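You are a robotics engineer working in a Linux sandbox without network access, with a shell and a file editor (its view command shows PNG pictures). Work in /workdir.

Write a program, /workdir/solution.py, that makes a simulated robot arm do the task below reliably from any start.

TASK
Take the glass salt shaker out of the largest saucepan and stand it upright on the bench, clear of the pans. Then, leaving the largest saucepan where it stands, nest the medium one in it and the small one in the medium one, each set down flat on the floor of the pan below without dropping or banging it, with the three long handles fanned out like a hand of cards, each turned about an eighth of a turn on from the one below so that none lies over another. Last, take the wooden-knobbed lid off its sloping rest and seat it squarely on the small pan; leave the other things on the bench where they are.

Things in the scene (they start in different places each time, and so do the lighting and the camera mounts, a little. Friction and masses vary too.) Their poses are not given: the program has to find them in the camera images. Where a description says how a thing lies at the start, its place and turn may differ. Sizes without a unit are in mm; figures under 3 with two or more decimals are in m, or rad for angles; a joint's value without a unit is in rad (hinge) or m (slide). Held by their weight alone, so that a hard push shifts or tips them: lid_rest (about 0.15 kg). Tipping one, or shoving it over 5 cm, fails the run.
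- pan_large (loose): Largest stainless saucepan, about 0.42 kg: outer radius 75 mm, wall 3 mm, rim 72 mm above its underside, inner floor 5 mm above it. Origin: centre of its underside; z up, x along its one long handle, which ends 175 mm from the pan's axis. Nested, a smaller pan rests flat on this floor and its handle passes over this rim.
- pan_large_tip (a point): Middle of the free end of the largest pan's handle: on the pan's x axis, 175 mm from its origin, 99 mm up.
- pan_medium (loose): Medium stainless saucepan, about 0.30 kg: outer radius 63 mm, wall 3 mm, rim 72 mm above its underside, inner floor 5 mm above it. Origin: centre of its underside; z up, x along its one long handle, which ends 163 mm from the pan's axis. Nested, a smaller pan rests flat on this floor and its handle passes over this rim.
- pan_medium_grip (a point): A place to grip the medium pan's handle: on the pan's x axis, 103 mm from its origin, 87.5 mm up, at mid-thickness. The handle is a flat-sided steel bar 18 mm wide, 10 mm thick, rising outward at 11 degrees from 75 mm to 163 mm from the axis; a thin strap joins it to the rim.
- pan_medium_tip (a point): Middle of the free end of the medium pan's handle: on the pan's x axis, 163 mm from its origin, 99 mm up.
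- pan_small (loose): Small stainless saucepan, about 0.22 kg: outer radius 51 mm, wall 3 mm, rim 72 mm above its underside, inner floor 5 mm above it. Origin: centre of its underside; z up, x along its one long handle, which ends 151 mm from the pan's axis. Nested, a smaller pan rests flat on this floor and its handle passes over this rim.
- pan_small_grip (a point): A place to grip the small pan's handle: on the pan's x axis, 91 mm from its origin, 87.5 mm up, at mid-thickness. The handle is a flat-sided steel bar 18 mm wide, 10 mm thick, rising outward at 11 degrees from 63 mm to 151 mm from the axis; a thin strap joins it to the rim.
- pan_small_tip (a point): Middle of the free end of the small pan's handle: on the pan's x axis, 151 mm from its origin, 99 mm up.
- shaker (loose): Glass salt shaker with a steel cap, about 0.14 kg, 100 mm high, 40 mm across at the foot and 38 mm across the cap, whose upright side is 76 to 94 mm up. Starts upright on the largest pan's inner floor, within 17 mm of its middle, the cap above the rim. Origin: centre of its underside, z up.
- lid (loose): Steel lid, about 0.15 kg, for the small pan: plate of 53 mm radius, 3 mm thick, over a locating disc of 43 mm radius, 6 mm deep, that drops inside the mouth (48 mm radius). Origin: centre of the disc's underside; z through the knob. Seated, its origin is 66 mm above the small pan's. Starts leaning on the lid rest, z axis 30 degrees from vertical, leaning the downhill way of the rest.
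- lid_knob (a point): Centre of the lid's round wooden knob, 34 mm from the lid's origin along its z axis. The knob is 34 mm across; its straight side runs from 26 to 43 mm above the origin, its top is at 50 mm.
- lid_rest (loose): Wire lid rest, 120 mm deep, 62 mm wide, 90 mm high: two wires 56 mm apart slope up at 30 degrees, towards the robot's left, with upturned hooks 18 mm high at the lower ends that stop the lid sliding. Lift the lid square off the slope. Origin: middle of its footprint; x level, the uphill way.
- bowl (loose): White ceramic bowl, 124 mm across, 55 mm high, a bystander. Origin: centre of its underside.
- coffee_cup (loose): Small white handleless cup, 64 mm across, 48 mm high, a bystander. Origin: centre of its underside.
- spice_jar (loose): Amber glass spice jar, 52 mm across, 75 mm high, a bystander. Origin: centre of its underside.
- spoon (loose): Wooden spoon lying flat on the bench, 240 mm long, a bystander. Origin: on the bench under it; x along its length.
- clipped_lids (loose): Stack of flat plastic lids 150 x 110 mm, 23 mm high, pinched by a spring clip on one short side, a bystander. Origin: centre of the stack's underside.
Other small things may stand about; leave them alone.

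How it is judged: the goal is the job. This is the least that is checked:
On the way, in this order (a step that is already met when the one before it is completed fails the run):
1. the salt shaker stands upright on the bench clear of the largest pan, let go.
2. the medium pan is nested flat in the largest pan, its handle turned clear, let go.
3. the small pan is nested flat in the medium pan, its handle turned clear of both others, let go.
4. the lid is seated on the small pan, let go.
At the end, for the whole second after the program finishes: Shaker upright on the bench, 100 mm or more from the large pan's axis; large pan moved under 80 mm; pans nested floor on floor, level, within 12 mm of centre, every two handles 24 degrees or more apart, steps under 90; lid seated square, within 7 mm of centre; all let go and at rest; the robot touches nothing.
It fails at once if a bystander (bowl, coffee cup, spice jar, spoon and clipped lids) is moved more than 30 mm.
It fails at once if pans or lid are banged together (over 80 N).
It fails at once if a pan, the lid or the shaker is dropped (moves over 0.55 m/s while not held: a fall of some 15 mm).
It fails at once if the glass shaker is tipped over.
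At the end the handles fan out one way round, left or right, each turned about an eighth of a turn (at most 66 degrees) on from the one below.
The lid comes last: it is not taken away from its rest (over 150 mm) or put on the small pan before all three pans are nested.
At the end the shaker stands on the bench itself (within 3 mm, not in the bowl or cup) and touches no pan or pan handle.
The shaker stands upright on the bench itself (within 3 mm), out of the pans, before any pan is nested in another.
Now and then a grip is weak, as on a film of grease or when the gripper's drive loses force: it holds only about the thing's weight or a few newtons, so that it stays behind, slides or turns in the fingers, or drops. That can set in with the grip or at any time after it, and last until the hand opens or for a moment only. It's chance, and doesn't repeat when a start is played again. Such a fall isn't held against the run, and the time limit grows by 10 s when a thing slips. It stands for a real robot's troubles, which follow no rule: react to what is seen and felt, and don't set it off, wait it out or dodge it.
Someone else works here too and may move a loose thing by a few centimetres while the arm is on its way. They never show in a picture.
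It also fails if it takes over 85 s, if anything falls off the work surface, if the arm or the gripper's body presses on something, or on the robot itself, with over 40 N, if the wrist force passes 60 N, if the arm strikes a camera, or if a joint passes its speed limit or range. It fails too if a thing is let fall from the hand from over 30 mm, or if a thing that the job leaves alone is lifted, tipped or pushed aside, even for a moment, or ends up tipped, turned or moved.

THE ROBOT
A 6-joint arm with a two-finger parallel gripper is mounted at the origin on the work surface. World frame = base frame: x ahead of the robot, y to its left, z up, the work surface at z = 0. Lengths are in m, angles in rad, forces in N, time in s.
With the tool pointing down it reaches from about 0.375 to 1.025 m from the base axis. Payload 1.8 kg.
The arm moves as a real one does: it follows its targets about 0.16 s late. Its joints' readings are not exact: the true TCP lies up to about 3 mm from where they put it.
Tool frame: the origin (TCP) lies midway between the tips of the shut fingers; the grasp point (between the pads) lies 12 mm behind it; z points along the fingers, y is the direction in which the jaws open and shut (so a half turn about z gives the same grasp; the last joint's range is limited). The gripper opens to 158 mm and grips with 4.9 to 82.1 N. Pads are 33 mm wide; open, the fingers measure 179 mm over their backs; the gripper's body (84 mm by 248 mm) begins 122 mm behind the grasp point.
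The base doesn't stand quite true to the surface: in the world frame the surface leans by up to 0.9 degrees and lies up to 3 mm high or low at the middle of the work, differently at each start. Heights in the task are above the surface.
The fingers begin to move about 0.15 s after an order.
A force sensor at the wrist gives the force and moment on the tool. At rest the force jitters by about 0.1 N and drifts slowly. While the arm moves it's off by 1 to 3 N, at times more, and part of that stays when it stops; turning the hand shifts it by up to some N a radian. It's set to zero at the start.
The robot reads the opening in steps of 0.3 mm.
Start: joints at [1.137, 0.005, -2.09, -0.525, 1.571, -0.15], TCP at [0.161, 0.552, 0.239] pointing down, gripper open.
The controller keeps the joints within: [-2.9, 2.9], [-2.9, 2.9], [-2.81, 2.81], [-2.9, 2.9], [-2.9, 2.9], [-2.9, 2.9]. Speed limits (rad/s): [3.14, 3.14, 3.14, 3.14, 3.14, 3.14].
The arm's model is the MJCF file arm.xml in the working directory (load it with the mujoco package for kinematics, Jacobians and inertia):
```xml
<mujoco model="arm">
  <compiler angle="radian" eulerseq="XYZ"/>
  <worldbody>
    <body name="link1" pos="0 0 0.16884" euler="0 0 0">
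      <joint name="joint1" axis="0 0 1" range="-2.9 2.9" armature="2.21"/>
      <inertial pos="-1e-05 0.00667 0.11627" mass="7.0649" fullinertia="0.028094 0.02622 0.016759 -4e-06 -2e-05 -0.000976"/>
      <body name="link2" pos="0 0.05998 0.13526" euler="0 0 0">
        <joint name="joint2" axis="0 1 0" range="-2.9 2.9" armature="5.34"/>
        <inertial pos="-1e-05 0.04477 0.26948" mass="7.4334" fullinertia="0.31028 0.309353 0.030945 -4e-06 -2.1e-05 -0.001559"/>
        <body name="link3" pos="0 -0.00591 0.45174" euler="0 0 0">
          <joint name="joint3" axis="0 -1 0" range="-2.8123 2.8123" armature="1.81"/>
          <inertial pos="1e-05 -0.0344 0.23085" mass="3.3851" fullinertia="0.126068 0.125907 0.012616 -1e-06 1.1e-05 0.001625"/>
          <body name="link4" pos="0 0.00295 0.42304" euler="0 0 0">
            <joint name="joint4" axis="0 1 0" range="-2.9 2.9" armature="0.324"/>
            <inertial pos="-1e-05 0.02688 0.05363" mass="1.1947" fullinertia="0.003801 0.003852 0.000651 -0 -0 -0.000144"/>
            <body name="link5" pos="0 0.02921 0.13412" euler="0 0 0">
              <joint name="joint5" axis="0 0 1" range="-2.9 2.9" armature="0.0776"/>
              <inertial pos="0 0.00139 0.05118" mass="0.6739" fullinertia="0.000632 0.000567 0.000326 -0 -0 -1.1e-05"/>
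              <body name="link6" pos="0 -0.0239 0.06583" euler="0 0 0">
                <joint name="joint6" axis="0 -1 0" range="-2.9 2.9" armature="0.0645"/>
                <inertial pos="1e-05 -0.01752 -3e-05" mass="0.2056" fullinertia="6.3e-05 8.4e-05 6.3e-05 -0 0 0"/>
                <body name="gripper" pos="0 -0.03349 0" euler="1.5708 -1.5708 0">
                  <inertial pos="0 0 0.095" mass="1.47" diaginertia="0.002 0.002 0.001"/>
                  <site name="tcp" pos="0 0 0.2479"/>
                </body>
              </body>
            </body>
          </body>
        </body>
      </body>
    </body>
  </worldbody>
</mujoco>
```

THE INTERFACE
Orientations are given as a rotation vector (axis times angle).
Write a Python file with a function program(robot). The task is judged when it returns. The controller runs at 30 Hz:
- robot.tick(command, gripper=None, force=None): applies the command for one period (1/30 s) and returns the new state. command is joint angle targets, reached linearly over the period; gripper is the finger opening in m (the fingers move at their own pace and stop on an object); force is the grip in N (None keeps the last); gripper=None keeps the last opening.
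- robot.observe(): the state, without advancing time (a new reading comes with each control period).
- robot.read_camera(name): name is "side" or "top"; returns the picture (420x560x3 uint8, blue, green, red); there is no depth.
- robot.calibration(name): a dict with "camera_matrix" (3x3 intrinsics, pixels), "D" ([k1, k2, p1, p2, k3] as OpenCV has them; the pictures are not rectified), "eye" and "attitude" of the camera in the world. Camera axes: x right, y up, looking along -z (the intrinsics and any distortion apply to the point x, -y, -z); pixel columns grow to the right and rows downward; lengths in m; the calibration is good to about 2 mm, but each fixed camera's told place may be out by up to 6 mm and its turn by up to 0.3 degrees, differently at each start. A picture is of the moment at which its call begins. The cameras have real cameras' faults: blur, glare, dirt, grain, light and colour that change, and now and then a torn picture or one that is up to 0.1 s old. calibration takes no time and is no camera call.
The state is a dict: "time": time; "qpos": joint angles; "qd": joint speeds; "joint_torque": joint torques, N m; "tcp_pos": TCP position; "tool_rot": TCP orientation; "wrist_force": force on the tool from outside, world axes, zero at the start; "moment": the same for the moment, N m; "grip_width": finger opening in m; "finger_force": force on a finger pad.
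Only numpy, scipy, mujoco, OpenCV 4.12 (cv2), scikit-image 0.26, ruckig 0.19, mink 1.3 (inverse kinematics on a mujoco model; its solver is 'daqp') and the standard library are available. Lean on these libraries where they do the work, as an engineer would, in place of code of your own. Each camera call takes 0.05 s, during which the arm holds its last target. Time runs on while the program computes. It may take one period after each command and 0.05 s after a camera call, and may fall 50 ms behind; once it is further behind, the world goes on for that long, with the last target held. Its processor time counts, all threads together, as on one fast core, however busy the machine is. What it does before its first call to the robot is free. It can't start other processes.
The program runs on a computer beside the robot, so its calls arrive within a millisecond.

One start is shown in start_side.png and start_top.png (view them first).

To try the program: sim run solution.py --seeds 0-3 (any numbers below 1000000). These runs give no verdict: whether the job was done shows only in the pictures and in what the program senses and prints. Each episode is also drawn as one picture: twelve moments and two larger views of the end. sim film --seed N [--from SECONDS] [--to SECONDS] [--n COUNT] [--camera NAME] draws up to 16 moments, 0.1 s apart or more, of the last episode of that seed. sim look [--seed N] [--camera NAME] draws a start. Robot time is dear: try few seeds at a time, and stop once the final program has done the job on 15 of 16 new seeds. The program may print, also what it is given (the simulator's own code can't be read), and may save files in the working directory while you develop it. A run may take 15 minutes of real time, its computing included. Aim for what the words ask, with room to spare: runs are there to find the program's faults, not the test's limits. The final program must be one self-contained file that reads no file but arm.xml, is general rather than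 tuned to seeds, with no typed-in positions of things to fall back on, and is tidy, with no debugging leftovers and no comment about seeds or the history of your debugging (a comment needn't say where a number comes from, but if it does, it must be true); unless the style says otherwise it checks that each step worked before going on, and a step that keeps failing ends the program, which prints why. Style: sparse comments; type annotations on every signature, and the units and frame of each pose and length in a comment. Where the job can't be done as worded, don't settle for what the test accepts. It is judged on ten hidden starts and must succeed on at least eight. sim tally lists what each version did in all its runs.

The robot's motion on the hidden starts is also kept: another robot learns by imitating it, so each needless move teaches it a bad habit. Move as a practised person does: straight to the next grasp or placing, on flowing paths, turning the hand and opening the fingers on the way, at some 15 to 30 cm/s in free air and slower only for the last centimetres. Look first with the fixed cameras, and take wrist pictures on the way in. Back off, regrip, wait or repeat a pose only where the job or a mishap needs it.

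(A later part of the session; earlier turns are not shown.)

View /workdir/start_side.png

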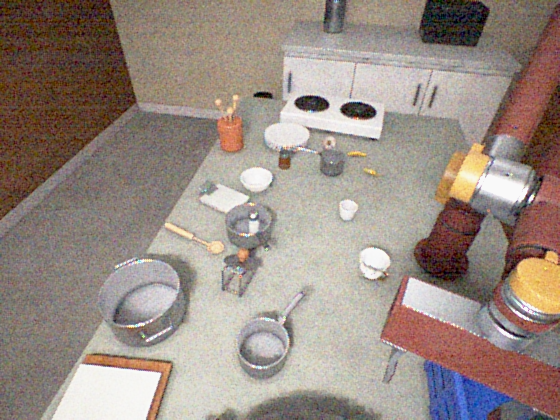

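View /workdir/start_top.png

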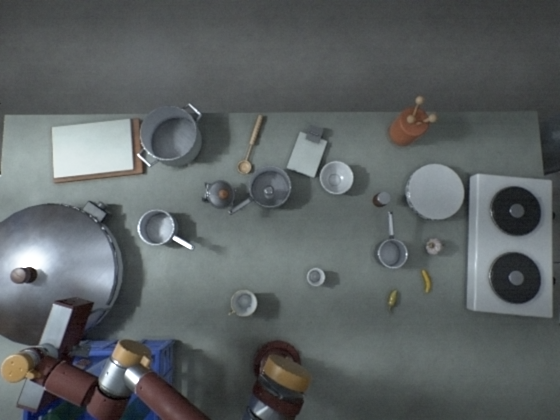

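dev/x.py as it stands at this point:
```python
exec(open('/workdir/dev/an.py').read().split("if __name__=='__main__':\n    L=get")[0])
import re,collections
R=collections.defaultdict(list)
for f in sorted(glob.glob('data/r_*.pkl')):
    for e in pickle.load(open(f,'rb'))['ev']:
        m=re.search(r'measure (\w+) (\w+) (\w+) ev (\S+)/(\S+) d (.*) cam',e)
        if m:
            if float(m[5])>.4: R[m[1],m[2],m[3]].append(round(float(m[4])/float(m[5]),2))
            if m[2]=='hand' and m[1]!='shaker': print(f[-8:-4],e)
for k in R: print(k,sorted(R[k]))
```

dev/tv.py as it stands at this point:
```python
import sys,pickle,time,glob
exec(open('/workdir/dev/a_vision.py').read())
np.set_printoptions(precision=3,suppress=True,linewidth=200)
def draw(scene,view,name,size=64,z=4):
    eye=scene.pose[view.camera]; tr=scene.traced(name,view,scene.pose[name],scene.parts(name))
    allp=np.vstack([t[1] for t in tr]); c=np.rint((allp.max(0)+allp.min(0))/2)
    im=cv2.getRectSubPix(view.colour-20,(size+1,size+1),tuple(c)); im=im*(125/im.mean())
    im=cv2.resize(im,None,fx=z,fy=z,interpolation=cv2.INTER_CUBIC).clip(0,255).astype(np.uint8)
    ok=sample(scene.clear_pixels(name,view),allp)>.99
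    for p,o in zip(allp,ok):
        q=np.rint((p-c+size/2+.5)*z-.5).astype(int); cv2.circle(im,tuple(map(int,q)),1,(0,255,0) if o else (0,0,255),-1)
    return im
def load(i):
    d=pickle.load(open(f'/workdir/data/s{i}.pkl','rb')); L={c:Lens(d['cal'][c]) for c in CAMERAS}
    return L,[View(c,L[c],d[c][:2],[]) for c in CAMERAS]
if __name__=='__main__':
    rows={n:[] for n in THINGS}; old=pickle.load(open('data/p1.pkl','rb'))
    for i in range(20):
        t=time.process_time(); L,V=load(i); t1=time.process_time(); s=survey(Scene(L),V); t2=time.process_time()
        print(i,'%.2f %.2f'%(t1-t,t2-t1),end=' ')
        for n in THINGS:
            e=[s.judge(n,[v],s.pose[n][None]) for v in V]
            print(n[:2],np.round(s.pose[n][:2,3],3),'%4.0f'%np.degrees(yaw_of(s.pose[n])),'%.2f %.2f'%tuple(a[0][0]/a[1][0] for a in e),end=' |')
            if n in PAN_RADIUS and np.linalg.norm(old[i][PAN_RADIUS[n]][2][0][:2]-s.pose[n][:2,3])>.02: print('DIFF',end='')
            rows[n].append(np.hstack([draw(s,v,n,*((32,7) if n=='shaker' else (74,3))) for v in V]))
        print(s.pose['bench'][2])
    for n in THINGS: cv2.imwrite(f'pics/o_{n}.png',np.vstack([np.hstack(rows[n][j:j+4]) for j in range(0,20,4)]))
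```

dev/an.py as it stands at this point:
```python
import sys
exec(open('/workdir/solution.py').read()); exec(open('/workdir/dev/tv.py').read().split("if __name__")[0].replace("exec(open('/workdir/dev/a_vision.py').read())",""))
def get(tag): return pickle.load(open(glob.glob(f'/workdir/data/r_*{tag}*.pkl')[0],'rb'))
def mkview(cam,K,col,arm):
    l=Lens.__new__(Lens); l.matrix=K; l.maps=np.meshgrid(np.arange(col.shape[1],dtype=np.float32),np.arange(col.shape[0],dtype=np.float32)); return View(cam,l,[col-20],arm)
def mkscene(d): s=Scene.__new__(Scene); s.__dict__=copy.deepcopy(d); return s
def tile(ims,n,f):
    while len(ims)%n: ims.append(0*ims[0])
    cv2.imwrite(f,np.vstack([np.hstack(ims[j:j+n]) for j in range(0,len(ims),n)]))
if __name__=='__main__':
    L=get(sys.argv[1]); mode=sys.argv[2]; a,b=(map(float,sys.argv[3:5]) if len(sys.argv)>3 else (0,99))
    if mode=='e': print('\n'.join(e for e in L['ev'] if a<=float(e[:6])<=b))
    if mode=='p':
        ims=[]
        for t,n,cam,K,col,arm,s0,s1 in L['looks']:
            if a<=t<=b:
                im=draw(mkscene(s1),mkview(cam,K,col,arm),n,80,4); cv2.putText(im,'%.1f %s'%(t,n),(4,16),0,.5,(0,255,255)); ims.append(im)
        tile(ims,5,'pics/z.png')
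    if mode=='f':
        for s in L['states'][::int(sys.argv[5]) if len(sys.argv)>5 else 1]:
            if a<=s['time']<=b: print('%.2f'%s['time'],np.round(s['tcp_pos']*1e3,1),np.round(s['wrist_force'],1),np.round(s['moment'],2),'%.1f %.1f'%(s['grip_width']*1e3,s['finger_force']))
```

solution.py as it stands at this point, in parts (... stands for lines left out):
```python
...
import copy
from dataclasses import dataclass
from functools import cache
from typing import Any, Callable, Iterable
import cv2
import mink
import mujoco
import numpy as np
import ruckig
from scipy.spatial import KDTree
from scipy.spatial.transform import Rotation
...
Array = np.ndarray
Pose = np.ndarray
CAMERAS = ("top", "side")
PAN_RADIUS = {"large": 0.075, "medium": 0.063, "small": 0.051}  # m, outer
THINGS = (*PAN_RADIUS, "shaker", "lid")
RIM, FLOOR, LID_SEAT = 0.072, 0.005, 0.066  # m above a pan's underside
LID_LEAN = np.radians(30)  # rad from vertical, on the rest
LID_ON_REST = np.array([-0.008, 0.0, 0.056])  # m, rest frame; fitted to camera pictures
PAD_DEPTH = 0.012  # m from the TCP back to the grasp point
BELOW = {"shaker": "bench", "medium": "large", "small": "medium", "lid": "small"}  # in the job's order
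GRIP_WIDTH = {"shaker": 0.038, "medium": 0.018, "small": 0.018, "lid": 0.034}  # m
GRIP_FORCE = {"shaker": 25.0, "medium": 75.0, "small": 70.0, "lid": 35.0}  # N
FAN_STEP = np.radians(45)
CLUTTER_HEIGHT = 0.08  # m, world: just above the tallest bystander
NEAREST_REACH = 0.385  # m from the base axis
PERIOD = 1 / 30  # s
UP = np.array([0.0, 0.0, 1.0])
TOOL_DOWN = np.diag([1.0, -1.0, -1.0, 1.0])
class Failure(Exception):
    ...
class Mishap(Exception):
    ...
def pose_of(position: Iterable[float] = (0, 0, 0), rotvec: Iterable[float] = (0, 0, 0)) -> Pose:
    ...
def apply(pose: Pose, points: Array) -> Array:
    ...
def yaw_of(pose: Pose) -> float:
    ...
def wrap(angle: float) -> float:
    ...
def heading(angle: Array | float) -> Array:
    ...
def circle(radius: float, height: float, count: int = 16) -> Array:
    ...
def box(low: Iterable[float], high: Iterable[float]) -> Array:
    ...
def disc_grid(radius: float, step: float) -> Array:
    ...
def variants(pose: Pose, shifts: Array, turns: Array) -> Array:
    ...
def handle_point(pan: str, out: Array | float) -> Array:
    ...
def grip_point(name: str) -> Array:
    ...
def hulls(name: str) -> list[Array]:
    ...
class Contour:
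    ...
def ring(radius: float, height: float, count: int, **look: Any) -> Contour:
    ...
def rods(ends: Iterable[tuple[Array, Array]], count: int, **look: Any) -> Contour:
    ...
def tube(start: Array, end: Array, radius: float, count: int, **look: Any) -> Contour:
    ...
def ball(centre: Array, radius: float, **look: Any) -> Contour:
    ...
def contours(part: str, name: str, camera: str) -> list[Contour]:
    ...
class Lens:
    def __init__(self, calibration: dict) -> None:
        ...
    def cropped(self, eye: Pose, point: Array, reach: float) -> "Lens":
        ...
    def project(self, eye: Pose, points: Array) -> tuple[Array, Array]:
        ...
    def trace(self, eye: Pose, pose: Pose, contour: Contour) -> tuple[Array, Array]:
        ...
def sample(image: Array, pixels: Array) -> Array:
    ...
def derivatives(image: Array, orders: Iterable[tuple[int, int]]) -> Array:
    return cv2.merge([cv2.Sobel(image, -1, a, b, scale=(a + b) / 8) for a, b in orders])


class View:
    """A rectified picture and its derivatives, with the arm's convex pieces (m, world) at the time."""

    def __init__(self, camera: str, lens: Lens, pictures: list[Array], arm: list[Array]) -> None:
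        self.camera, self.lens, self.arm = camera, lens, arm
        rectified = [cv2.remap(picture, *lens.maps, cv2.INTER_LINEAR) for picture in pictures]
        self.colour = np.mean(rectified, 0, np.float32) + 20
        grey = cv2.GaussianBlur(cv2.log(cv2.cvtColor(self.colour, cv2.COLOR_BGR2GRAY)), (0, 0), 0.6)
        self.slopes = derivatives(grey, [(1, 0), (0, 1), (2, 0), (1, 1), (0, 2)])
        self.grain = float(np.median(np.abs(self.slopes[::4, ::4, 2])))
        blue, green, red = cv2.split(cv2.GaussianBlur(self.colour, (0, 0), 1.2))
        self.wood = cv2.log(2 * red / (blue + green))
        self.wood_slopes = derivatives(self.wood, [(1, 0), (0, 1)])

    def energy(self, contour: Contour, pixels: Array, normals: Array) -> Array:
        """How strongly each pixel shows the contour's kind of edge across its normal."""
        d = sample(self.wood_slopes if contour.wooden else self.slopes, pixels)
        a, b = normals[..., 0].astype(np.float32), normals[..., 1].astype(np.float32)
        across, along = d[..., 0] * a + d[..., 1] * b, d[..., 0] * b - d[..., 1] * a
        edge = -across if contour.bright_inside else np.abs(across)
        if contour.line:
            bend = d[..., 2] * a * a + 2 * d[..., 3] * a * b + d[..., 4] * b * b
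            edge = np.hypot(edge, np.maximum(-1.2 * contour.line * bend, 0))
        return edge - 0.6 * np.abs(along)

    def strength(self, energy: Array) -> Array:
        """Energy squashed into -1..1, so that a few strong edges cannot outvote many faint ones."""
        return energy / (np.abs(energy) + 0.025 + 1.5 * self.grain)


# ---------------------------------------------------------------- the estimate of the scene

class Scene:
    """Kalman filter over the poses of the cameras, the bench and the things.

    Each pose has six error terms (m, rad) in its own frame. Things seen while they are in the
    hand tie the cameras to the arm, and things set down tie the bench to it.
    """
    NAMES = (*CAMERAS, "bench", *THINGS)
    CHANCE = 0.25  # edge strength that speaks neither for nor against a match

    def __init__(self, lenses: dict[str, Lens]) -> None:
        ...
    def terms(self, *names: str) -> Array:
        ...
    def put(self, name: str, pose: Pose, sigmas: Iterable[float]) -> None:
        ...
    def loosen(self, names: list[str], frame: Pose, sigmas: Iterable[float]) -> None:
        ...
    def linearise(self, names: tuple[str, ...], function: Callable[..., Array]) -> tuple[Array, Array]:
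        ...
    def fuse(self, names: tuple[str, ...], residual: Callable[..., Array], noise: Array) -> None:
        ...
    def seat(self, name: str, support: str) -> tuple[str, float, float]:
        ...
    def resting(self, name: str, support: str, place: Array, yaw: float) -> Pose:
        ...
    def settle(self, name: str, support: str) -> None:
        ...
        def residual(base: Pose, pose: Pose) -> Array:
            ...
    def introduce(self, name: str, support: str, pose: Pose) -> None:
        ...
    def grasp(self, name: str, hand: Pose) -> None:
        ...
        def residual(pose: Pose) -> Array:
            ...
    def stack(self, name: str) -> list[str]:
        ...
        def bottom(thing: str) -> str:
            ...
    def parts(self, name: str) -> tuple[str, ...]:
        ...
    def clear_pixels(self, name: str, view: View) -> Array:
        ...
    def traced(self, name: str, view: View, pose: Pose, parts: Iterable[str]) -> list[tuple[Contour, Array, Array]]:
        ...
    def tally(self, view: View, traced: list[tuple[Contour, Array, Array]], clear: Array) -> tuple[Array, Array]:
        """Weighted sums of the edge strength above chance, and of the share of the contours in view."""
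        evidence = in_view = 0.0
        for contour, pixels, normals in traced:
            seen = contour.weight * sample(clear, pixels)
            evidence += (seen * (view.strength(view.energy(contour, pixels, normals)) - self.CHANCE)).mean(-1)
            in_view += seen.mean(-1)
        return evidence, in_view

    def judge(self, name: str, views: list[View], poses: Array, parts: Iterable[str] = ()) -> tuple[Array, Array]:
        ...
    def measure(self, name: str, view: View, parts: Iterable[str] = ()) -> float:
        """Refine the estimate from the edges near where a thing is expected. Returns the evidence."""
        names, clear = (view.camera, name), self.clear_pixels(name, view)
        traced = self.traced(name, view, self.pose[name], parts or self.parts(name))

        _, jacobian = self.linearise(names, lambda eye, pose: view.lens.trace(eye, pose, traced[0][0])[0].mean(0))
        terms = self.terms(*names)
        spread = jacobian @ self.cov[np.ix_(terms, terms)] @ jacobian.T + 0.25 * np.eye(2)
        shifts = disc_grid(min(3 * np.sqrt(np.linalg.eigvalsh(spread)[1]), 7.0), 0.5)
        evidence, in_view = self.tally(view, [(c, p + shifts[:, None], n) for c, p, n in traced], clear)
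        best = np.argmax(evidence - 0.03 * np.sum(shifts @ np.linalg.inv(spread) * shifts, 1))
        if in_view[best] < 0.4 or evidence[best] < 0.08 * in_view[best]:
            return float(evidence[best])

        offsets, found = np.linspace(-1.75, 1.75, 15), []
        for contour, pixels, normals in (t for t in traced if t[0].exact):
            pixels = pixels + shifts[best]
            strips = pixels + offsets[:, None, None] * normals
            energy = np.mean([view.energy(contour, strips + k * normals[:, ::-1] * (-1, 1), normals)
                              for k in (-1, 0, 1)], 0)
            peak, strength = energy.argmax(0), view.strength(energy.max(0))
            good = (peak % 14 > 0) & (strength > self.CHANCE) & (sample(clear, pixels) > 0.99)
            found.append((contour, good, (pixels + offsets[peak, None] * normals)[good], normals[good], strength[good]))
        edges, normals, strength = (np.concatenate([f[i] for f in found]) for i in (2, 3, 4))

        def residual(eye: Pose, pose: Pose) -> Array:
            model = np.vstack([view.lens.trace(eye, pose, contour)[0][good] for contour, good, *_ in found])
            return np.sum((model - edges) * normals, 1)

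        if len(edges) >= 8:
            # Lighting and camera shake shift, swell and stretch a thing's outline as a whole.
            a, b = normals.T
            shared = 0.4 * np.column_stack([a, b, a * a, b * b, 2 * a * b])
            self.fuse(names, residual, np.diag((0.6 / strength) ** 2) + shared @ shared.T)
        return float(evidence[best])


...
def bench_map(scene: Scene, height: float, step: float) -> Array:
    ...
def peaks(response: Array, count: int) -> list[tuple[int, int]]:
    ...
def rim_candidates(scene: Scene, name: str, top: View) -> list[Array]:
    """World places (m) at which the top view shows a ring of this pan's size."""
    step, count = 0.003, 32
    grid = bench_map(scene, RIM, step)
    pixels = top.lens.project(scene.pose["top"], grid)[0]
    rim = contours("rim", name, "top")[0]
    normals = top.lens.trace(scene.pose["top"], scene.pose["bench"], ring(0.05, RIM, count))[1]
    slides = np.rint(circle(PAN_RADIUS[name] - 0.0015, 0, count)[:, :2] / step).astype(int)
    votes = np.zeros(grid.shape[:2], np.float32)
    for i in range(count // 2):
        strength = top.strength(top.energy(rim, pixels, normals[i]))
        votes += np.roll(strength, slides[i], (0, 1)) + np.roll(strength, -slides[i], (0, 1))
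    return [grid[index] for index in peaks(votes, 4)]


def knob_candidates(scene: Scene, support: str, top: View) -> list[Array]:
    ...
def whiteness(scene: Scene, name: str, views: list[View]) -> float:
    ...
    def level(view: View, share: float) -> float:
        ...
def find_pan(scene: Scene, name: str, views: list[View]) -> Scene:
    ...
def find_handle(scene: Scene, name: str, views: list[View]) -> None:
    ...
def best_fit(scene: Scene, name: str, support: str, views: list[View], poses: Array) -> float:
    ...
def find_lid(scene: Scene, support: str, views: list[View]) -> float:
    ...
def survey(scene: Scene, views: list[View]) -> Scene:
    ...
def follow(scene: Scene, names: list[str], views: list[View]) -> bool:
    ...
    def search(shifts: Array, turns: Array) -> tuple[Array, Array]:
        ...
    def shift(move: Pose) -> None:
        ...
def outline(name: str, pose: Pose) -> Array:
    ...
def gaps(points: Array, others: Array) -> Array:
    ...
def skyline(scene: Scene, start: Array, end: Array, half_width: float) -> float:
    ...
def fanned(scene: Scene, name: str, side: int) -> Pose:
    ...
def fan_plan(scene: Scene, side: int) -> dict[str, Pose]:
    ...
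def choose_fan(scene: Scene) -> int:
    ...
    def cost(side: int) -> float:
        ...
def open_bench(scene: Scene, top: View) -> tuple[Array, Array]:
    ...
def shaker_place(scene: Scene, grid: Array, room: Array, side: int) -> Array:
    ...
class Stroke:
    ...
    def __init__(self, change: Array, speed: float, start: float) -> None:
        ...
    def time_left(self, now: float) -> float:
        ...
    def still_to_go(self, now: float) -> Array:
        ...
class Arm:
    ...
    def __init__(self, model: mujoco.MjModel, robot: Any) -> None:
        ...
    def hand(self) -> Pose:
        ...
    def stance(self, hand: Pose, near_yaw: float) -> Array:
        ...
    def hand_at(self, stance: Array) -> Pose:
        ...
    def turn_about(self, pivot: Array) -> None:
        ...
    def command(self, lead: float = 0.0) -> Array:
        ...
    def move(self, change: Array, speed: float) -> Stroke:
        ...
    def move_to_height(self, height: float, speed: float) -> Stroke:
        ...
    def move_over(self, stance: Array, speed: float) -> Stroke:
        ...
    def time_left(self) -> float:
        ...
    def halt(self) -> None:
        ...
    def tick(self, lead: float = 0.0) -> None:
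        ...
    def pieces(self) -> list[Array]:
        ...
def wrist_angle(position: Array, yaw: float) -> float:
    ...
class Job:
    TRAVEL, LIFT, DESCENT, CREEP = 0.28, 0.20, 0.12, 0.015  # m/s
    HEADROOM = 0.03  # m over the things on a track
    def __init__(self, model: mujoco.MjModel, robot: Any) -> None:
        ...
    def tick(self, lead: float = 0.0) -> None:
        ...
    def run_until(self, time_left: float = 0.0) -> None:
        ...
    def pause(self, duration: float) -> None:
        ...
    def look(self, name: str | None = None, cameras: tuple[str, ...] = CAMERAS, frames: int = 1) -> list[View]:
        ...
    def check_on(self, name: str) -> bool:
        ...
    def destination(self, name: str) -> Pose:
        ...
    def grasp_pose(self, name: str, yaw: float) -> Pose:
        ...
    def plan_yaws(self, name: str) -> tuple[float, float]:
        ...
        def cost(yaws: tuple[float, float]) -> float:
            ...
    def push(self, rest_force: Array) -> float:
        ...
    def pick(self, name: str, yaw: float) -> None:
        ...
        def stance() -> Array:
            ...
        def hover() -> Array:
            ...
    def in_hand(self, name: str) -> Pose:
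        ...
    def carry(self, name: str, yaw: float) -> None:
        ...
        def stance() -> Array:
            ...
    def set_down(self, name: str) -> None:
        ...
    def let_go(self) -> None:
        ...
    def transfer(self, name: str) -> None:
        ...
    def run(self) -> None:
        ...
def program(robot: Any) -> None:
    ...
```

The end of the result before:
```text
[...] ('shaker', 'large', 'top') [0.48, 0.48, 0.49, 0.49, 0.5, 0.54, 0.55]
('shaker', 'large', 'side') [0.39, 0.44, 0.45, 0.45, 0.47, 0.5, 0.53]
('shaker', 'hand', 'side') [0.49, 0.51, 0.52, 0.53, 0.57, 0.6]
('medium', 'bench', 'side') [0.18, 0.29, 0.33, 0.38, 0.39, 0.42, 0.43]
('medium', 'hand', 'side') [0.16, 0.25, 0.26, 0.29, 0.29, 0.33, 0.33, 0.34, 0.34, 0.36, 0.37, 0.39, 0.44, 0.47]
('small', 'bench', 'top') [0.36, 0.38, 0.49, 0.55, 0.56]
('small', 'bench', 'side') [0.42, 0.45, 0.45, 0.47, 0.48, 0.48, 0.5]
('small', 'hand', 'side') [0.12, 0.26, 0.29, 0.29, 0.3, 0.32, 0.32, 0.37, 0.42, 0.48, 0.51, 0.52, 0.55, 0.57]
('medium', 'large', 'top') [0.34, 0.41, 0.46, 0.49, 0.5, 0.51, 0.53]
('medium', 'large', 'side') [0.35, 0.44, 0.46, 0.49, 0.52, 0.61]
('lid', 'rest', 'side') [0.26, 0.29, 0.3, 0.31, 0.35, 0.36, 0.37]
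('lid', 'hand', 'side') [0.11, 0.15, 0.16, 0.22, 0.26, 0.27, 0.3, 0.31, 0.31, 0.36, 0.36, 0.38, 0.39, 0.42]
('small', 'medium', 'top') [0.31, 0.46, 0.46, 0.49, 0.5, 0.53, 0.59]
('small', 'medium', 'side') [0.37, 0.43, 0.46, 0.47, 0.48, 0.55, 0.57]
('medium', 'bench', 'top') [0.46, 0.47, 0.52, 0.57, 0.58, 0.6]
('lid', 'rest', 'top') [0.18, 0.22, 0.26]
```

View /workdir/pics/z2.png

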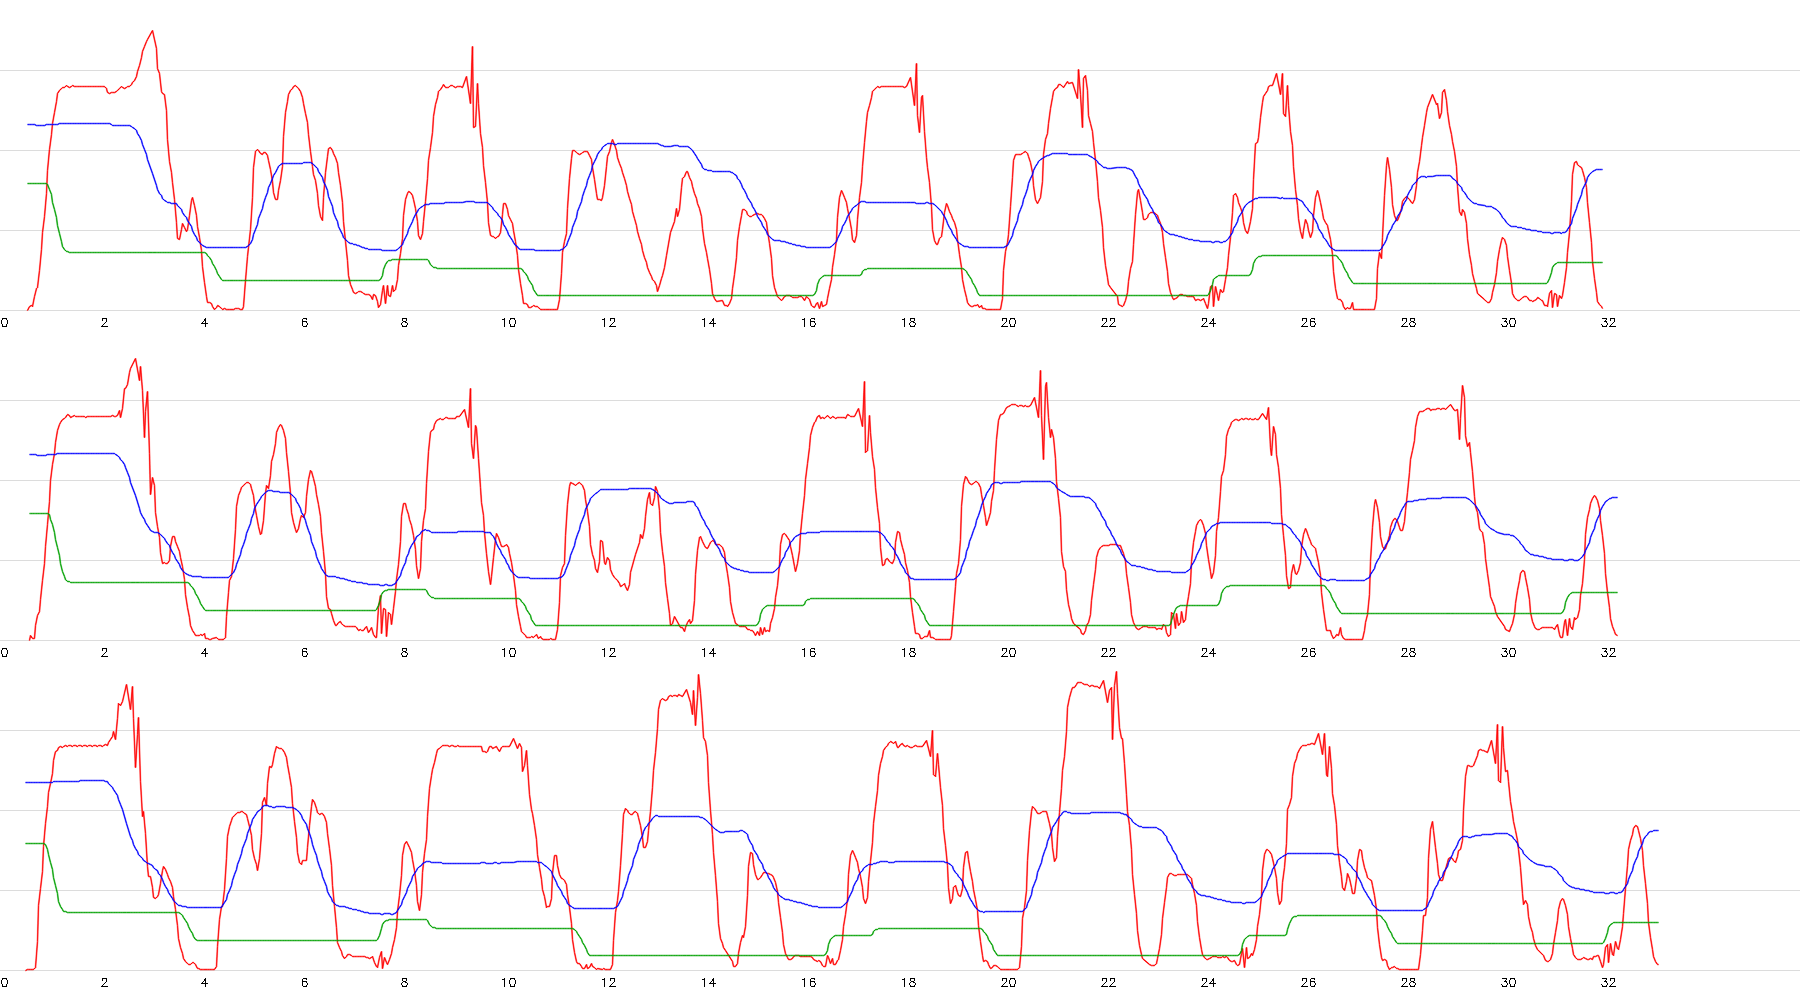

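```bash
cd /workdir; cat > dev/x.py <<'E'
exec(open('/workdir/dev/an.py').read().split("if __name__=='__main__':\n    L=get")[0])
sh=disc_grid(.06,.004); far=np.linalg.norm(sh,axis=1)>.014; near=np.linalg.norm(sh,axis=1)<.006
import collections
R=collections.defaultdict(list)
for f in sorted(glob.glob('data/r_*.pkl')):
    L=pickle.load(open(f,'rb'))
    for t,n,cam,K,col,arm,s0,s1 in L['looks']:
        s=mkscene(s1)
        if s.support[n]=='hand': continue
        v=mkview(cam,K,col,arm); e,iv=s.judge(n,[v],variants(s.pose[n],sh,np.zeros(1))); j=np.flatnonzero(far)[e[far].argmax()]
        R[n,s.support[n],cam].append('%.2f/%.1f:%.2f/%.1f'%(e[near].max(),iv[0],e[j],iv[j]))
for k in R: print(k,'  '.join(R[k]))
E
python dev/x.py
```

```text
('large', 'bench', 'top') 1.57/3.0:0.80/2.7  1.39/2.6:0.71/2.7  1.33/2.9:0.50/2.9  1.17/2.6:0.55/2.5  1.37/2.6:0.89/2.9  0.88/1.6:0.63/1.5  0.76/1.5:0.58/1.6  0.64/1.4:0.41/1.2  1.56/3.0:0.69/3.0  1.06/1.9:0.50/2.0  1.42/2.8:0.79/2.9  0.76/1.5:0.35/1.7  1.57/3.0:1.11/3.0  1.28/2.7:0.94/2.7
('large', 'bench', 'side') 1.74/4.0:0.99/4.0  2.00/4.2:1.24/4.2  1.96/4.0:1.10/4.0  2.03/4.2:1.10/4.2  1.54/3.6:0.78/3.5  1.93/4.1:0.97/4.2  1.24/3.8:0.35/4.0  0.90/2.5:0.33/2.8  1.79/4.0:0.94/4.0  1.82/4.1:0.96/4.2  1.77/4.0:0.84/4.0  1.89/4.2:1.02/4.2  1.06/2.4:0.66/2.4  0.89/1.9:0.57/2.2
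('shaker', 'large', 'top') 0.81/1.5:0.52/1.5  0.73/1.5:0.27/1.5  0.74/1.5:0.42/1.5  0.71/1.5:0.35/1.5  0.69/1.5:0.36/1.5  0.70/1.5:0.37/1.5  0.81/1.5:0.29/1.5
('shaker', 'large', 'side') 0.52/1.2:0.53/2.3  0.97/2.2:0.51/2.4  1.25/2.4:0.61/2.4  0.89/2.0:0.57/2.3  0.64/1.4:0.58/2.3  0.59/1.5:0.61/2.3  0.76/1.8:0.77/2.4
('medium', 'bench', 'top') 0.18/0.2:0.17/0.4  0.46/0.9:0.31/0.8  0.48/0.8:0.36/0.9  1.56/2.6:1.03/2.4  1.34/3.0:0.85/2.9  0.35/0.7:0.29/0.6  0.68/1.2:0.48/1.4
('medium', 'bench', 'side') 1.34/3.5:0.79/3.7  1.19/3.4:0.81/3.5  1.33/3.3:0.85/3.3  1.77/4.2:1.02/4.2  0.58/3.6:0.38/3.8  0.96/3.3:0.53/3.4  0.73/1.8:0.42/1.3
('small', 'bench', 'top') 0.78/1.4:0.58/1.0  0.09/0.1:0.14/0.7  0.15/0.3:0.23/0.8  0.66/1.2:0.43/1.1  0.46/1.2:0.47/0.9  0.35/0.8:0.31/0.6  0.98/2.0:0.71/2.0
('small', 'bench', 'side') 2.03/4.2:1.01/4.2  2.08/4.2:0.99/4.2  1.82/4.0:0.87/4.1  1.22/2.7:0.72/3.0  2.03/4.2:1.11/4.2  2.06/4.2:0.94/4.2  1.11/2.6:0.78/3.1
('medium', 'large', 'top') 0.93/2.2:0.77/2.5  0.74/2.2:0.64/2.7  1.53/3.0:1.16/3.0  1.29/2.7:0.87/2.6  1.19/2.3:0.59/2.0  1.48/3.0:1.14/3.0  0.30/0.6:0.30/0.7
('medium', 'large', 'side') 0.28/0.5:0.25/0.7  0.33/0.7:0.26/0.7  0.08/0.1:0.25/0.4  1.03/3.0:0.74/3.0  0.29/0.5:0.39/0.6  0.32/0.7:0.28/0.9  1.51/3.0:0.92/3.0
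('lid', 'rest', 'top') 0.03/0.1:0.10/0.2  0.52/2.8:0.16/2.8  0.43/2.0:0.18/1.8  0.66/2.5:0.27/1.9  0.12/0.4:0.11/0.9  0.02/0.0:0.13/0.5  0.02/0.0:0.06/0.3
('lid', 'rest', 'side') 1.06/3.0:1.07/3.1  1.27/3.5:0.37/3.5  1.09/3.5:0.31/3.5  0.92/3.5:0.12/3.5  0.82/3.1:0.83/3.0  0.88/3.2:0.54/3.3  1.15/3.1:0.72/3.0
('small', 'medium', 'top') 1.22/2.1:0.72/1.9  0.34/0.9:0.38/1.5  0.40/0.8:0.37/1.1  0.42/0.9:0.49/1.4  1.62/3.0:1.05/3.0  1.39/3.0:0.75/2.9  1.48/3.0:0.99/2.8
('small', 'medium', 'side') 1.54/2.7:1.06/2.9  0.99/1.9:0.78/2.2  0.91/2.4:0.56/2.2  0.82/1.8:0.51/2.0  1.41/3.0:1.08/3.0  1.30/3.0:0.57/3.0  1.38/3.0:0.83/3.0
```

```bash
cd /workdir; cat > dev/tune.py <<'E'
exec(open('/workdir/dev/an.py').read().split("if __name__=='__main__':\n    L=get")[0])
import collections,multiprocessing as mp
sh=disc_grid(.05,.004); far=np.linalg.norm(sh,axis=1)>.012; near=np.linalg.norm(sh,axis=1)<.006
C=[]
for f in sorted(glob.glob('data/r_*.pkl')):
    for t,n,cam,K,col,arm,s0,s1 in pickle.load(open(f,'rb'))['looks']:
        s=mkscene(s1)
        if cam=='side' and not(n=='shaker' and s.support[n]=='hand'): C.append((s,n,mkview(cam,K,col,arm)))
for i in range(0,20):
    L,V=load(i); s=survey(Scene(L),V)
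    for n in ('medium','small','lid','shaker'):
        l=V[1].lens.cropped(s.pose['side'],s.pose[n][:3,3]+.05*UP,.25); d=pickle.load(open(f'/workdir/data/s{i}.pkl','rb')); C.append((s,n,View('side',l,d['side'][:1],[])))
C=[c for c in C if c[0].judge(c[1],[c[2]],c[0].pose[c[1]][None])[1][0]>1]
def run(p):
    kt,kr,tau,kl,sg,kc=p
    def energy(self,contour,pixels,normals):
        d = sample(self.wood_slopes if contour.wooden else self.slopes, pixels)
        a, b = normals[..., 0].astype(np.float32), normals[..., 1].astype(np.float32)
        across, along = d[..., 0] * a + d[..., 1] * b, d[..., 0] * b - d[..., 1] * a
        edge = -across if contour.bright_inside else np.abs(across)
        if contour.line:
            bend = d[..., 2] * a * a + 2 * d[..., 3] * a * b + d[..., 4] * b * b
            edge = np.hypot(edge, np.maximum(-kr * contour.line * bend, 0))
        e=edge - kt*np.abs(along)
        if contour.wooden: return e/(np.abs(e)+.025+1.5*self.grain)
        loc=sample(self.loc,pixels); e=e-kc*loc
        return e/(np.abs(e)+tau+1.5*self.grain+kl*loc)
    View.energy=energy; View.strength=lambda s,e:e; Scene.CHANCE=0
    R=collections.defaultdict(list); T=[]
    for s,n,v in C:
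        v.loc=cv2.GaussianBlur(np.hypot(v.slopes[...,0],v.slopes[...,1]),(0,0),sg)
        e,iv=s.judge(n,[v],variants(s.pose[n],sh,np.zeros(1))); m=np.median(e/np.maximum(iv,.1)); e=e-m*iv; T.append((m,e[near].max()/iv[0]+m))
        R[n if n in('lid','shaker') else 'pan'].append(e[far].max()/e[near].max())
    return '%s '%(p,)+' '.join('%s %.2f %.2f %.2f |'%(k,np.mean(r),np.percentile(r,90),max(r)) for k,r in R.items())+str(np.mean(T,0))
P=eval(sys.argv[1])
with mp.Pool(4) as pool: print('\n'.join(pool.map(run,P)))
E
OPENBLAS_NUM_THREADS=1 python dev/tune.py "[(.6,1.2,.025,0,2,0),(1,1.2,.025,0,2,0),(1.6,1.2,.025,0,2,0),(1,2,.025,0,2,0),(1,1.2,.01,0,2,0),(1,1.2,.01,1,2,0),(1,1.2,.01,0,2,.7),(1,1.2,.01,.5,2,1),(1,2,.01,.5,2,1),(1,1.2,.01,.5,3,1),(.6,1.2,.01,.5,1.5,1),(1.6,2,.01,.5,2,.7)]"
```

```text
(0.6, 1.2, 0.025, 0, 2, 0) pan 0.64 0.80 1.99 | shaker 0.88 1.10 1.36 | lid 0.81 1.02 1.77 |[0.182 0.644]
(1, 1.2, 0.025, 0, 2, 0) pan 0.63 0.81 1.79 | shaker 0.88 1.07 1.36 | lid 0.81 1.07 2.41 |[0.07  0.585]
(1.6, 1.2, 0.025, 0, 2, 0) pan 0.63 0.81 1.70 | shaker 0.89 1.04 1.33 | lid 0.82 1.07 3.39 |[-0.068  0.495]
(1, 2, 0.025, 0, 2, 0) pan 0.62 0.76 1.85 | shaker 0.88 1.07 1.35 | lid 0.81 1.01 2.41 |[0.094 0.618]
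(1, 1.2, 0.01, 0, 2, 0) pan 0.67 0.86 1.88 | shaker 0.88 1.10 1.38 | lid 0.81 1.11 2.39 |[0.095 0.667]
(1, 1.2, 0.01, 1, 2, 0) pan 0.59 0.73 1.42 | shaker 0.89 1.04 1.34 | lid 0.79 0.98 2.71 |[0.046 0.414]
(1, 1.2, 0.01, 0, 2, 0.7) pan 0.55 0.71 1.42 | shaker 0.94 1.04 1.63 | lid 1.10 1.01 18.03 |[-0.362  0.372]
(1, 1.2, 0.01, 0.5, 2, 1) pan 0.49 0.61 1.30 | shaker 0.94 1.07 1.40 | lid -9.80 0.93 1.27 |[-0.377  0.125]
(1, 2, 0.01, 0.5, 2, 1) pan 0.49 0.64 1.17 | shaker 0.98 1.19 1.35 | lid -9.79 0.93 1.27 |[-0.344  0.218]
(1, 1.2, 0.01, 0.5, 3, 1) pan 0.51 0.64 1.40 | shaker 0.93 1.07 1.36 | lid 0.92 0.93 11.14 |[-0.386  0.174]
(0.6, 1.2, 0.01, 0.5, 1.5, 1) pan 0.49 0.61 1.25 | shaker 0.95 1.07 1.48 | lid -0.00 0.98 1.23 |[-0.31   0.151]
(1.6, 2, 0.01, 0.5, 2, 0.7) pan 0.52 0.67 1.23 | shaker 0.96 1.14 1.40 | lid -6.26 0.97 1.31 |[-0.32   0.256]
```

```bash
cd /workdir; python - <<'E'
s=open('dev/tune.py').read()
a=s.index("    R=collections"); b=s.index("P=eval")
s=s[:a]+'''    R=collections.defaultdict(list)
    for s,n,v in C:
        v.loc=cv2.GaussianBlur(np.hypot(v.slopes[...,0],v.slopes[...,1]),(0,0),sg)
        e,iv=s.judge(n,[v],variants(s.pose[n],sh,np.zeros(1)))
        R[(n if n in('lid','shaker') else 'pan')+' '+s.support[n].replace('medium','large')].append((e[near].max()/iv[0],e[far].max()/iv[0],(e[near].max()-e[far].max())/iv[0]))
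    return '%s\\n'%(p,)+'\\n'.join('   %-12s n=%d true %s false %s diff %s'%(k,len(r),np.percentile(np.array(r)[:,0],[0,10,50]).round(2),np.percentile(np.array(r)[:,1],[50,90,100]).round(2),np.percentile(np.array(r)[:,2],[0,10,50]).round(2)) for k,r in R.items())
'''+s[b:]
open('dev/tune.py','w').write(s)
E
OPENBLAS_NUM_THREADS=1 python dev/tune.py "[(.6,1.2,.025,0,2,0),(.6,1.5,.01,.5,2,1),(.6,1.5,.01,.5,2,.8),(1,1.5,.005,.5,2,.7),(.3,1.5,.01,.3,2,1),(.6,1.5,.0,1,2,.8)]"
```

```text
(0.6, 1.2, 0.025, 0, 2, 0)
   pan bench    n=68 true [0.41 0.59 0.69] false [0.52 0.56 0.67] diff [0.04 0.08 0.16]
   shaker large n=27 true [0.6  0.65 0.71] false [0.62 0.78 0.97] diff [-0.26 -0.06  0.14]
   pan hand     n=27 true [0.37 0.5  0.59] false [0.48 0.59 0.84] diff [-0.41  0.    0.13]
   lid rest     n=27 true [0.45 0.5  0.6 ] false [0.45 0.61 0.63] diff [-0.01  0.01  0.13]
   lid hand     n=14 true [0.36 0.4  0.57] false [0.51 0.59 0.61] diff [-0.1  -0.07  0.02]
   pan large    n=9 true [0.59 0.62 0.71] false [0.55 0.67 0.74] diff [0.05 0.09 0.14]
(0.6, 1.5, 0.01, 0.5, 2, 1)
   pan bench    n=68 true [0.04 0.17 0.34] false [0.01 0.09 0.13] diff [0.1  0.18 0.32]
   shaker large n=27 true [-0.    0.09  0.17] false [0.1  0.2  0.26] diff [-0.1  -0.03  0.04]
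   pan hand     n=27 true [-0.04  0.06  0.19] false [-0.06  0.08  0.12] diff [0.01 0.14 0.26]
   lid rest     n=27 true [0.05 0.12 0.23] false [0.02 0.17 0.22] diff [-0.04  0.05  0.18]
   lid hand     n=14 true [-0.35 -0.17 -0.06] false [-0.14 -0.08 -0.06] diff [-0.28 -0.06  0.09]
   pan large    n=9 true [0.21 0.23 0.37] false [0.08 0.18 0.18] diff [0.19 0.21 0.32]
(0.6, 1.5, 0.01, 0.5, 2, 0.8)
   pan bench    n=68 true [0.1  0.27 0.42] false [0.11 0.17 0.24] diff [0.09 0.16 0.3 ]
   shaker large n=27 true [0.12 0.2  0.28] false [0.19 0.28 0.33] diff [-0.07 -0.01  0.08]
   pan hand     n=27 true [0.03 0.16 0.28] false [0.03 0.17 0.21] diff [0.01 0.13 0.25]
   lid rest     n=27 true [0.13 0.19 0.3 ] false [0.1  0.25 0.29] diff [-0.04  0.04  0.17]
   lid hand     n=14 true [-0.25 -0.06  0.06] false [-0.04  0.02  0.06] diff [-0.23 -0.06  0.09]
   pan large    n=9 true [0.3  0.31 0.43] false [0.17 0.25 0.28] diff [0.19 0.19 0.3 ]
(1, 1.5, 0.005, 0.5, 2, 0.7)
   pan bench    n=68 true [0.08 0.25 0.43] false [0.09 0.17 0.24] diff [0.09 0.17 0.32]
   shaker large n=27 true [0.09 0.19 0.28] false [0.18 0.28 0.34] diff [-0.07 -0.02  0.07]
   pan hand     n=27 true [-0.    0.14  0.26] false [0.01 0.16 0.22] diff [0.02 0.15 0.27]
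   lid rest     n=27 true [0.09 0.15 0.27] false [0.06 0.21 0.25] diff [-0.05  0.05  0.19]
   lid hand     n=14 true [-0.31 -0.1   0.02] false [-0.06  0.01  0.04] diff [-0.28 -0.09  0.08]
   pan large    n=9 true [0.28 0.29 0.42] false [0.15 0.23 0.26] diff [0.19 0.19 0.32]
(0.3, 1.5, 0.01, 0.3, 2, 1)
   pan bench    n=68 true [0.09 0.26 0.43] false [0.07 0.15 0.21] diff [0.11 0.21 0.34]
   shaker large n=27 true [0.08 0.18 0.26] false [0.19 0.29 0.33] diff [-0.08 -0.01  0.08]
   pan hand     n=27 true [-0.    0.14  0.27] false [-0.02  0.15  0.19] diff [0.03 0.16 0.28]
   lid rest     n=27 true [0.1  0.19 0.29] false [0.08 0.23 0.28] diff [-0.03  0.04  0.19]
   lid hand     n=14 true [-0.32 -0.11  0.02] false [-0.1  -0.04 -0.02] diff [-0.29 -0.02  0.11]
   pan large    n=9 true [0.31 0.32 0.45] false [0.15 0.25 0.27] diff [0.23 0.23 0.35]
(0.6, 1.5, 0.0, 1, 2, 0.8)
   pan bench    n=68 true [0.1  0.22 0.36] false [0.08 0.14 0.2 ] diff [0.08 0.15 0.27]
   shaker large n=27 true [0.09 0.15 0.22] false [0.14 0.22 0.27] diff [-0.06 -0.01  0.06]
   pan hand     n=27 true [0.02 0.13 0.24] false [0.02 0.12 0.16] diff [0.01 0.11 0.23]
   lid rest     n=27 true [0.14 0.18 0.27] false [0.09 0.24 0.28] diff [-0.05  0.05  0.15]
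   lid hand     n=14 true [-0.2  -0.06  0.05] false [-0.04  0.01  0.04] diff [-0.18 -0.05  0.07]
   pan large    n=9 true [0.25 0.25 0.36] false [0.14 0.21 0.21] diff [0.16 0.16 0.25]
```

```bash
cd /workdir; python - <<'E'
s=open('dev/a_vision.py').read()
a=s.index("        self.slopes = derivatives"); b=s.index("# ---------------------------------------------------------------- the estimate")
s=s[:a]+'''        self.slopes = derivatives(grey, [(1, 0), (0, 1), (2, 0), (1, 1), (0, 2)])
        self.grain = float(np.median(np.abs(self.slopes[::4, ::4, 2])))
        self.bustle = cv2.GaussianBlur(np.hypot(self.slopes[..., 0], self.slopes[..., 1]), (0, 0), 2)
        blue, green, red = cv2.split(cv2.GaussianBlur(self.colour, (0, 0), 1.2))
        self.wood = cv2.log(2 * red / (blue + green))
        self.wood_slopes = derivatives(self.wood, [(1, 0), (0, 1)])

    def energy(self, contour: Contour, pixels: Array, normals: Array) -> Array:
        """How strongly each pixel shows the contour's kind of edge across its normal."""
        d = sample(self.wood_slopes if contour.wooden else self.slopes, pixels)
        a, b = normals[..., 0].astype(np.float32), normals[..., 1].astype(np.float32)
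        across, along = d[..., 0] * a + d[..., 1] * b, d[..., 0] * b - d[..., 1] * a
        edge = -across if contour.bright_inside else np.abs(across)
        if contour.line:
            bend = d[..., 2] * a * a + 2 * d[..., 3] * a * b + d[..., 4] * b * b
            edge = np.hypot(edge, np.maximum(-1.5 * contour.line * bend, 0))
        return edge - 0.3 * np.abs(along)

    def strength(self, contour: Contour, pixels: Array, normals: Array) -> Array:
        """How far the energy stands out from its surroundings, in -1..1 so that strong edges cannot outvote faint ones."""
        around = 0.015 if contour.wooden else sample(self.bustle, pixels)
        excess = self.energy(contour, pixels, normals) - (0.5 if contour.bright_inside else 1.0) * around
        return excess / (np.abs(excess) + 0.01 + 1.5 * self.grain + 0.3 * around)


'''+s[b:]
s=s.replace("    CHANCE = 0.25  # edge strength that speaks neither for nor against a match\n","")
s=s.replace("(seen * (view.strength(view.energy(contour, pixels, normals)) - self.CHANCE)).mean(-1)","(seen * view.strength(contour, pixels, normals)).mean(-1)")
s=s.replace("Weighted sums of the edge strength above chance, and","Weighted sums of the edge strength, and")
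s=s.replace("""            peak, strength = energy.argmax(0), view.strength(energy.max(0))
            good = (peak % 14 > 0) & (strength > self.CHANCE)""","""            peak, height = energy.argmax(0), np.maximum(energy.max(0), 0)
            strength = height / (height + 0.025 + 1.5 * view.grain)
            good = (peak % 14 > 0) & (strength > 0.25)""")
s=s.replace("top.strength(top.energy(rim, pixels, normals[i]))","top.strength(rim, pixels, normals[i])")
open('dev/a_vision.py','w').write(s)
E
cat dev/a_vision.py dev/b_motion.py dev/c_job.py > solution.py
cat > dev/fm.py <<'E'
exec(open('/workdir/dev/an.py').read().split("if __name__=='__main__':\n    L=get")[0])
import collections
sh=disc_grid(.05,.003); far=np.linalg.norm(sh,axis=1)>.012; near=np.linalg.norm(sh,axis=1)<.006
C=[]
for f in sorted(glob.glob('data/r_*.pkl')):
    for t,n,cam,K,col,arm,s0,s1 in pickle.load(open(f,'rb'))['looks']:
        s=mkscene(s1)
        if cam=='side' and n in('shaker','lid') and not(n=='shaker' and s.support[n]=='hand'): C.append((s,n,mkview(cam,K,col,arm)))
for i in range(0,20):
    L,V=load(i); s=survey(Scene(L),V)
    for n in ('lid','shaker'): C.append((s,n,V[1]))
R=collections.defaultdict(list)
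for s,n,v in C:
    P=variants(s.pose[n],sh,np.zeros(1)); e,iv=s.judge(n,[v],P); j=np.flatnonzero(far)[e[far].argmax()]; i=np.flatnonzero(near)[e[near].argmax()]
    ims=[]
    for k in(i,j):
        s2=copy.deepcopy(s); s2.pose[n]=P[k]; im=draw(s2,v,n,54,4); cv2.putText(im,'%.2f/%.1f'%(e[k],iv[k]),(4,16),0,.5,(0,255,255)); ims.append(im)
    R[n,s.support[n]].append((e[i]-e[j],np.hstack(ims)))
out=[]
for k,r in R.items():
    r.sort(key=lambda a:a[0]); print(k,np.round([a[0] for a in r],2)); out+=[a[1] for a in r[:8]]
tile(out,4,'pics/z.png')
E
python dev/fm.py
```

View /workdir/pics/z.png

```text
('shaker', 'large') [-0.08 -0.03 -0.02 -0.01  0.02  0.1   0.11  0.13  0.14  0.14  0.16  0.16  0.18  0.2   0.21  0.22  0.22  0.25  0.25  0.3   0.34  0.35  0.35  0.36  0.42  0.45  0.45]
('lid', 'rest') [-0.1  -0.03  0.06  0.25  0.27  0.38  0.42  0.51  0.53  0.64  0.72  0.74  0.78  0.82  0.88  0.88  0.9   0.9   0.92  0.92  0.97  1.06  1.14  1.18  1.19  1.23  1.34]
('lid', 'hand') [-0.45 -0.02 -0.02  0.04  0.05  0.1   0.1   0.15  0.15  0.17  0.2   0.2   0.21  0.34]
```

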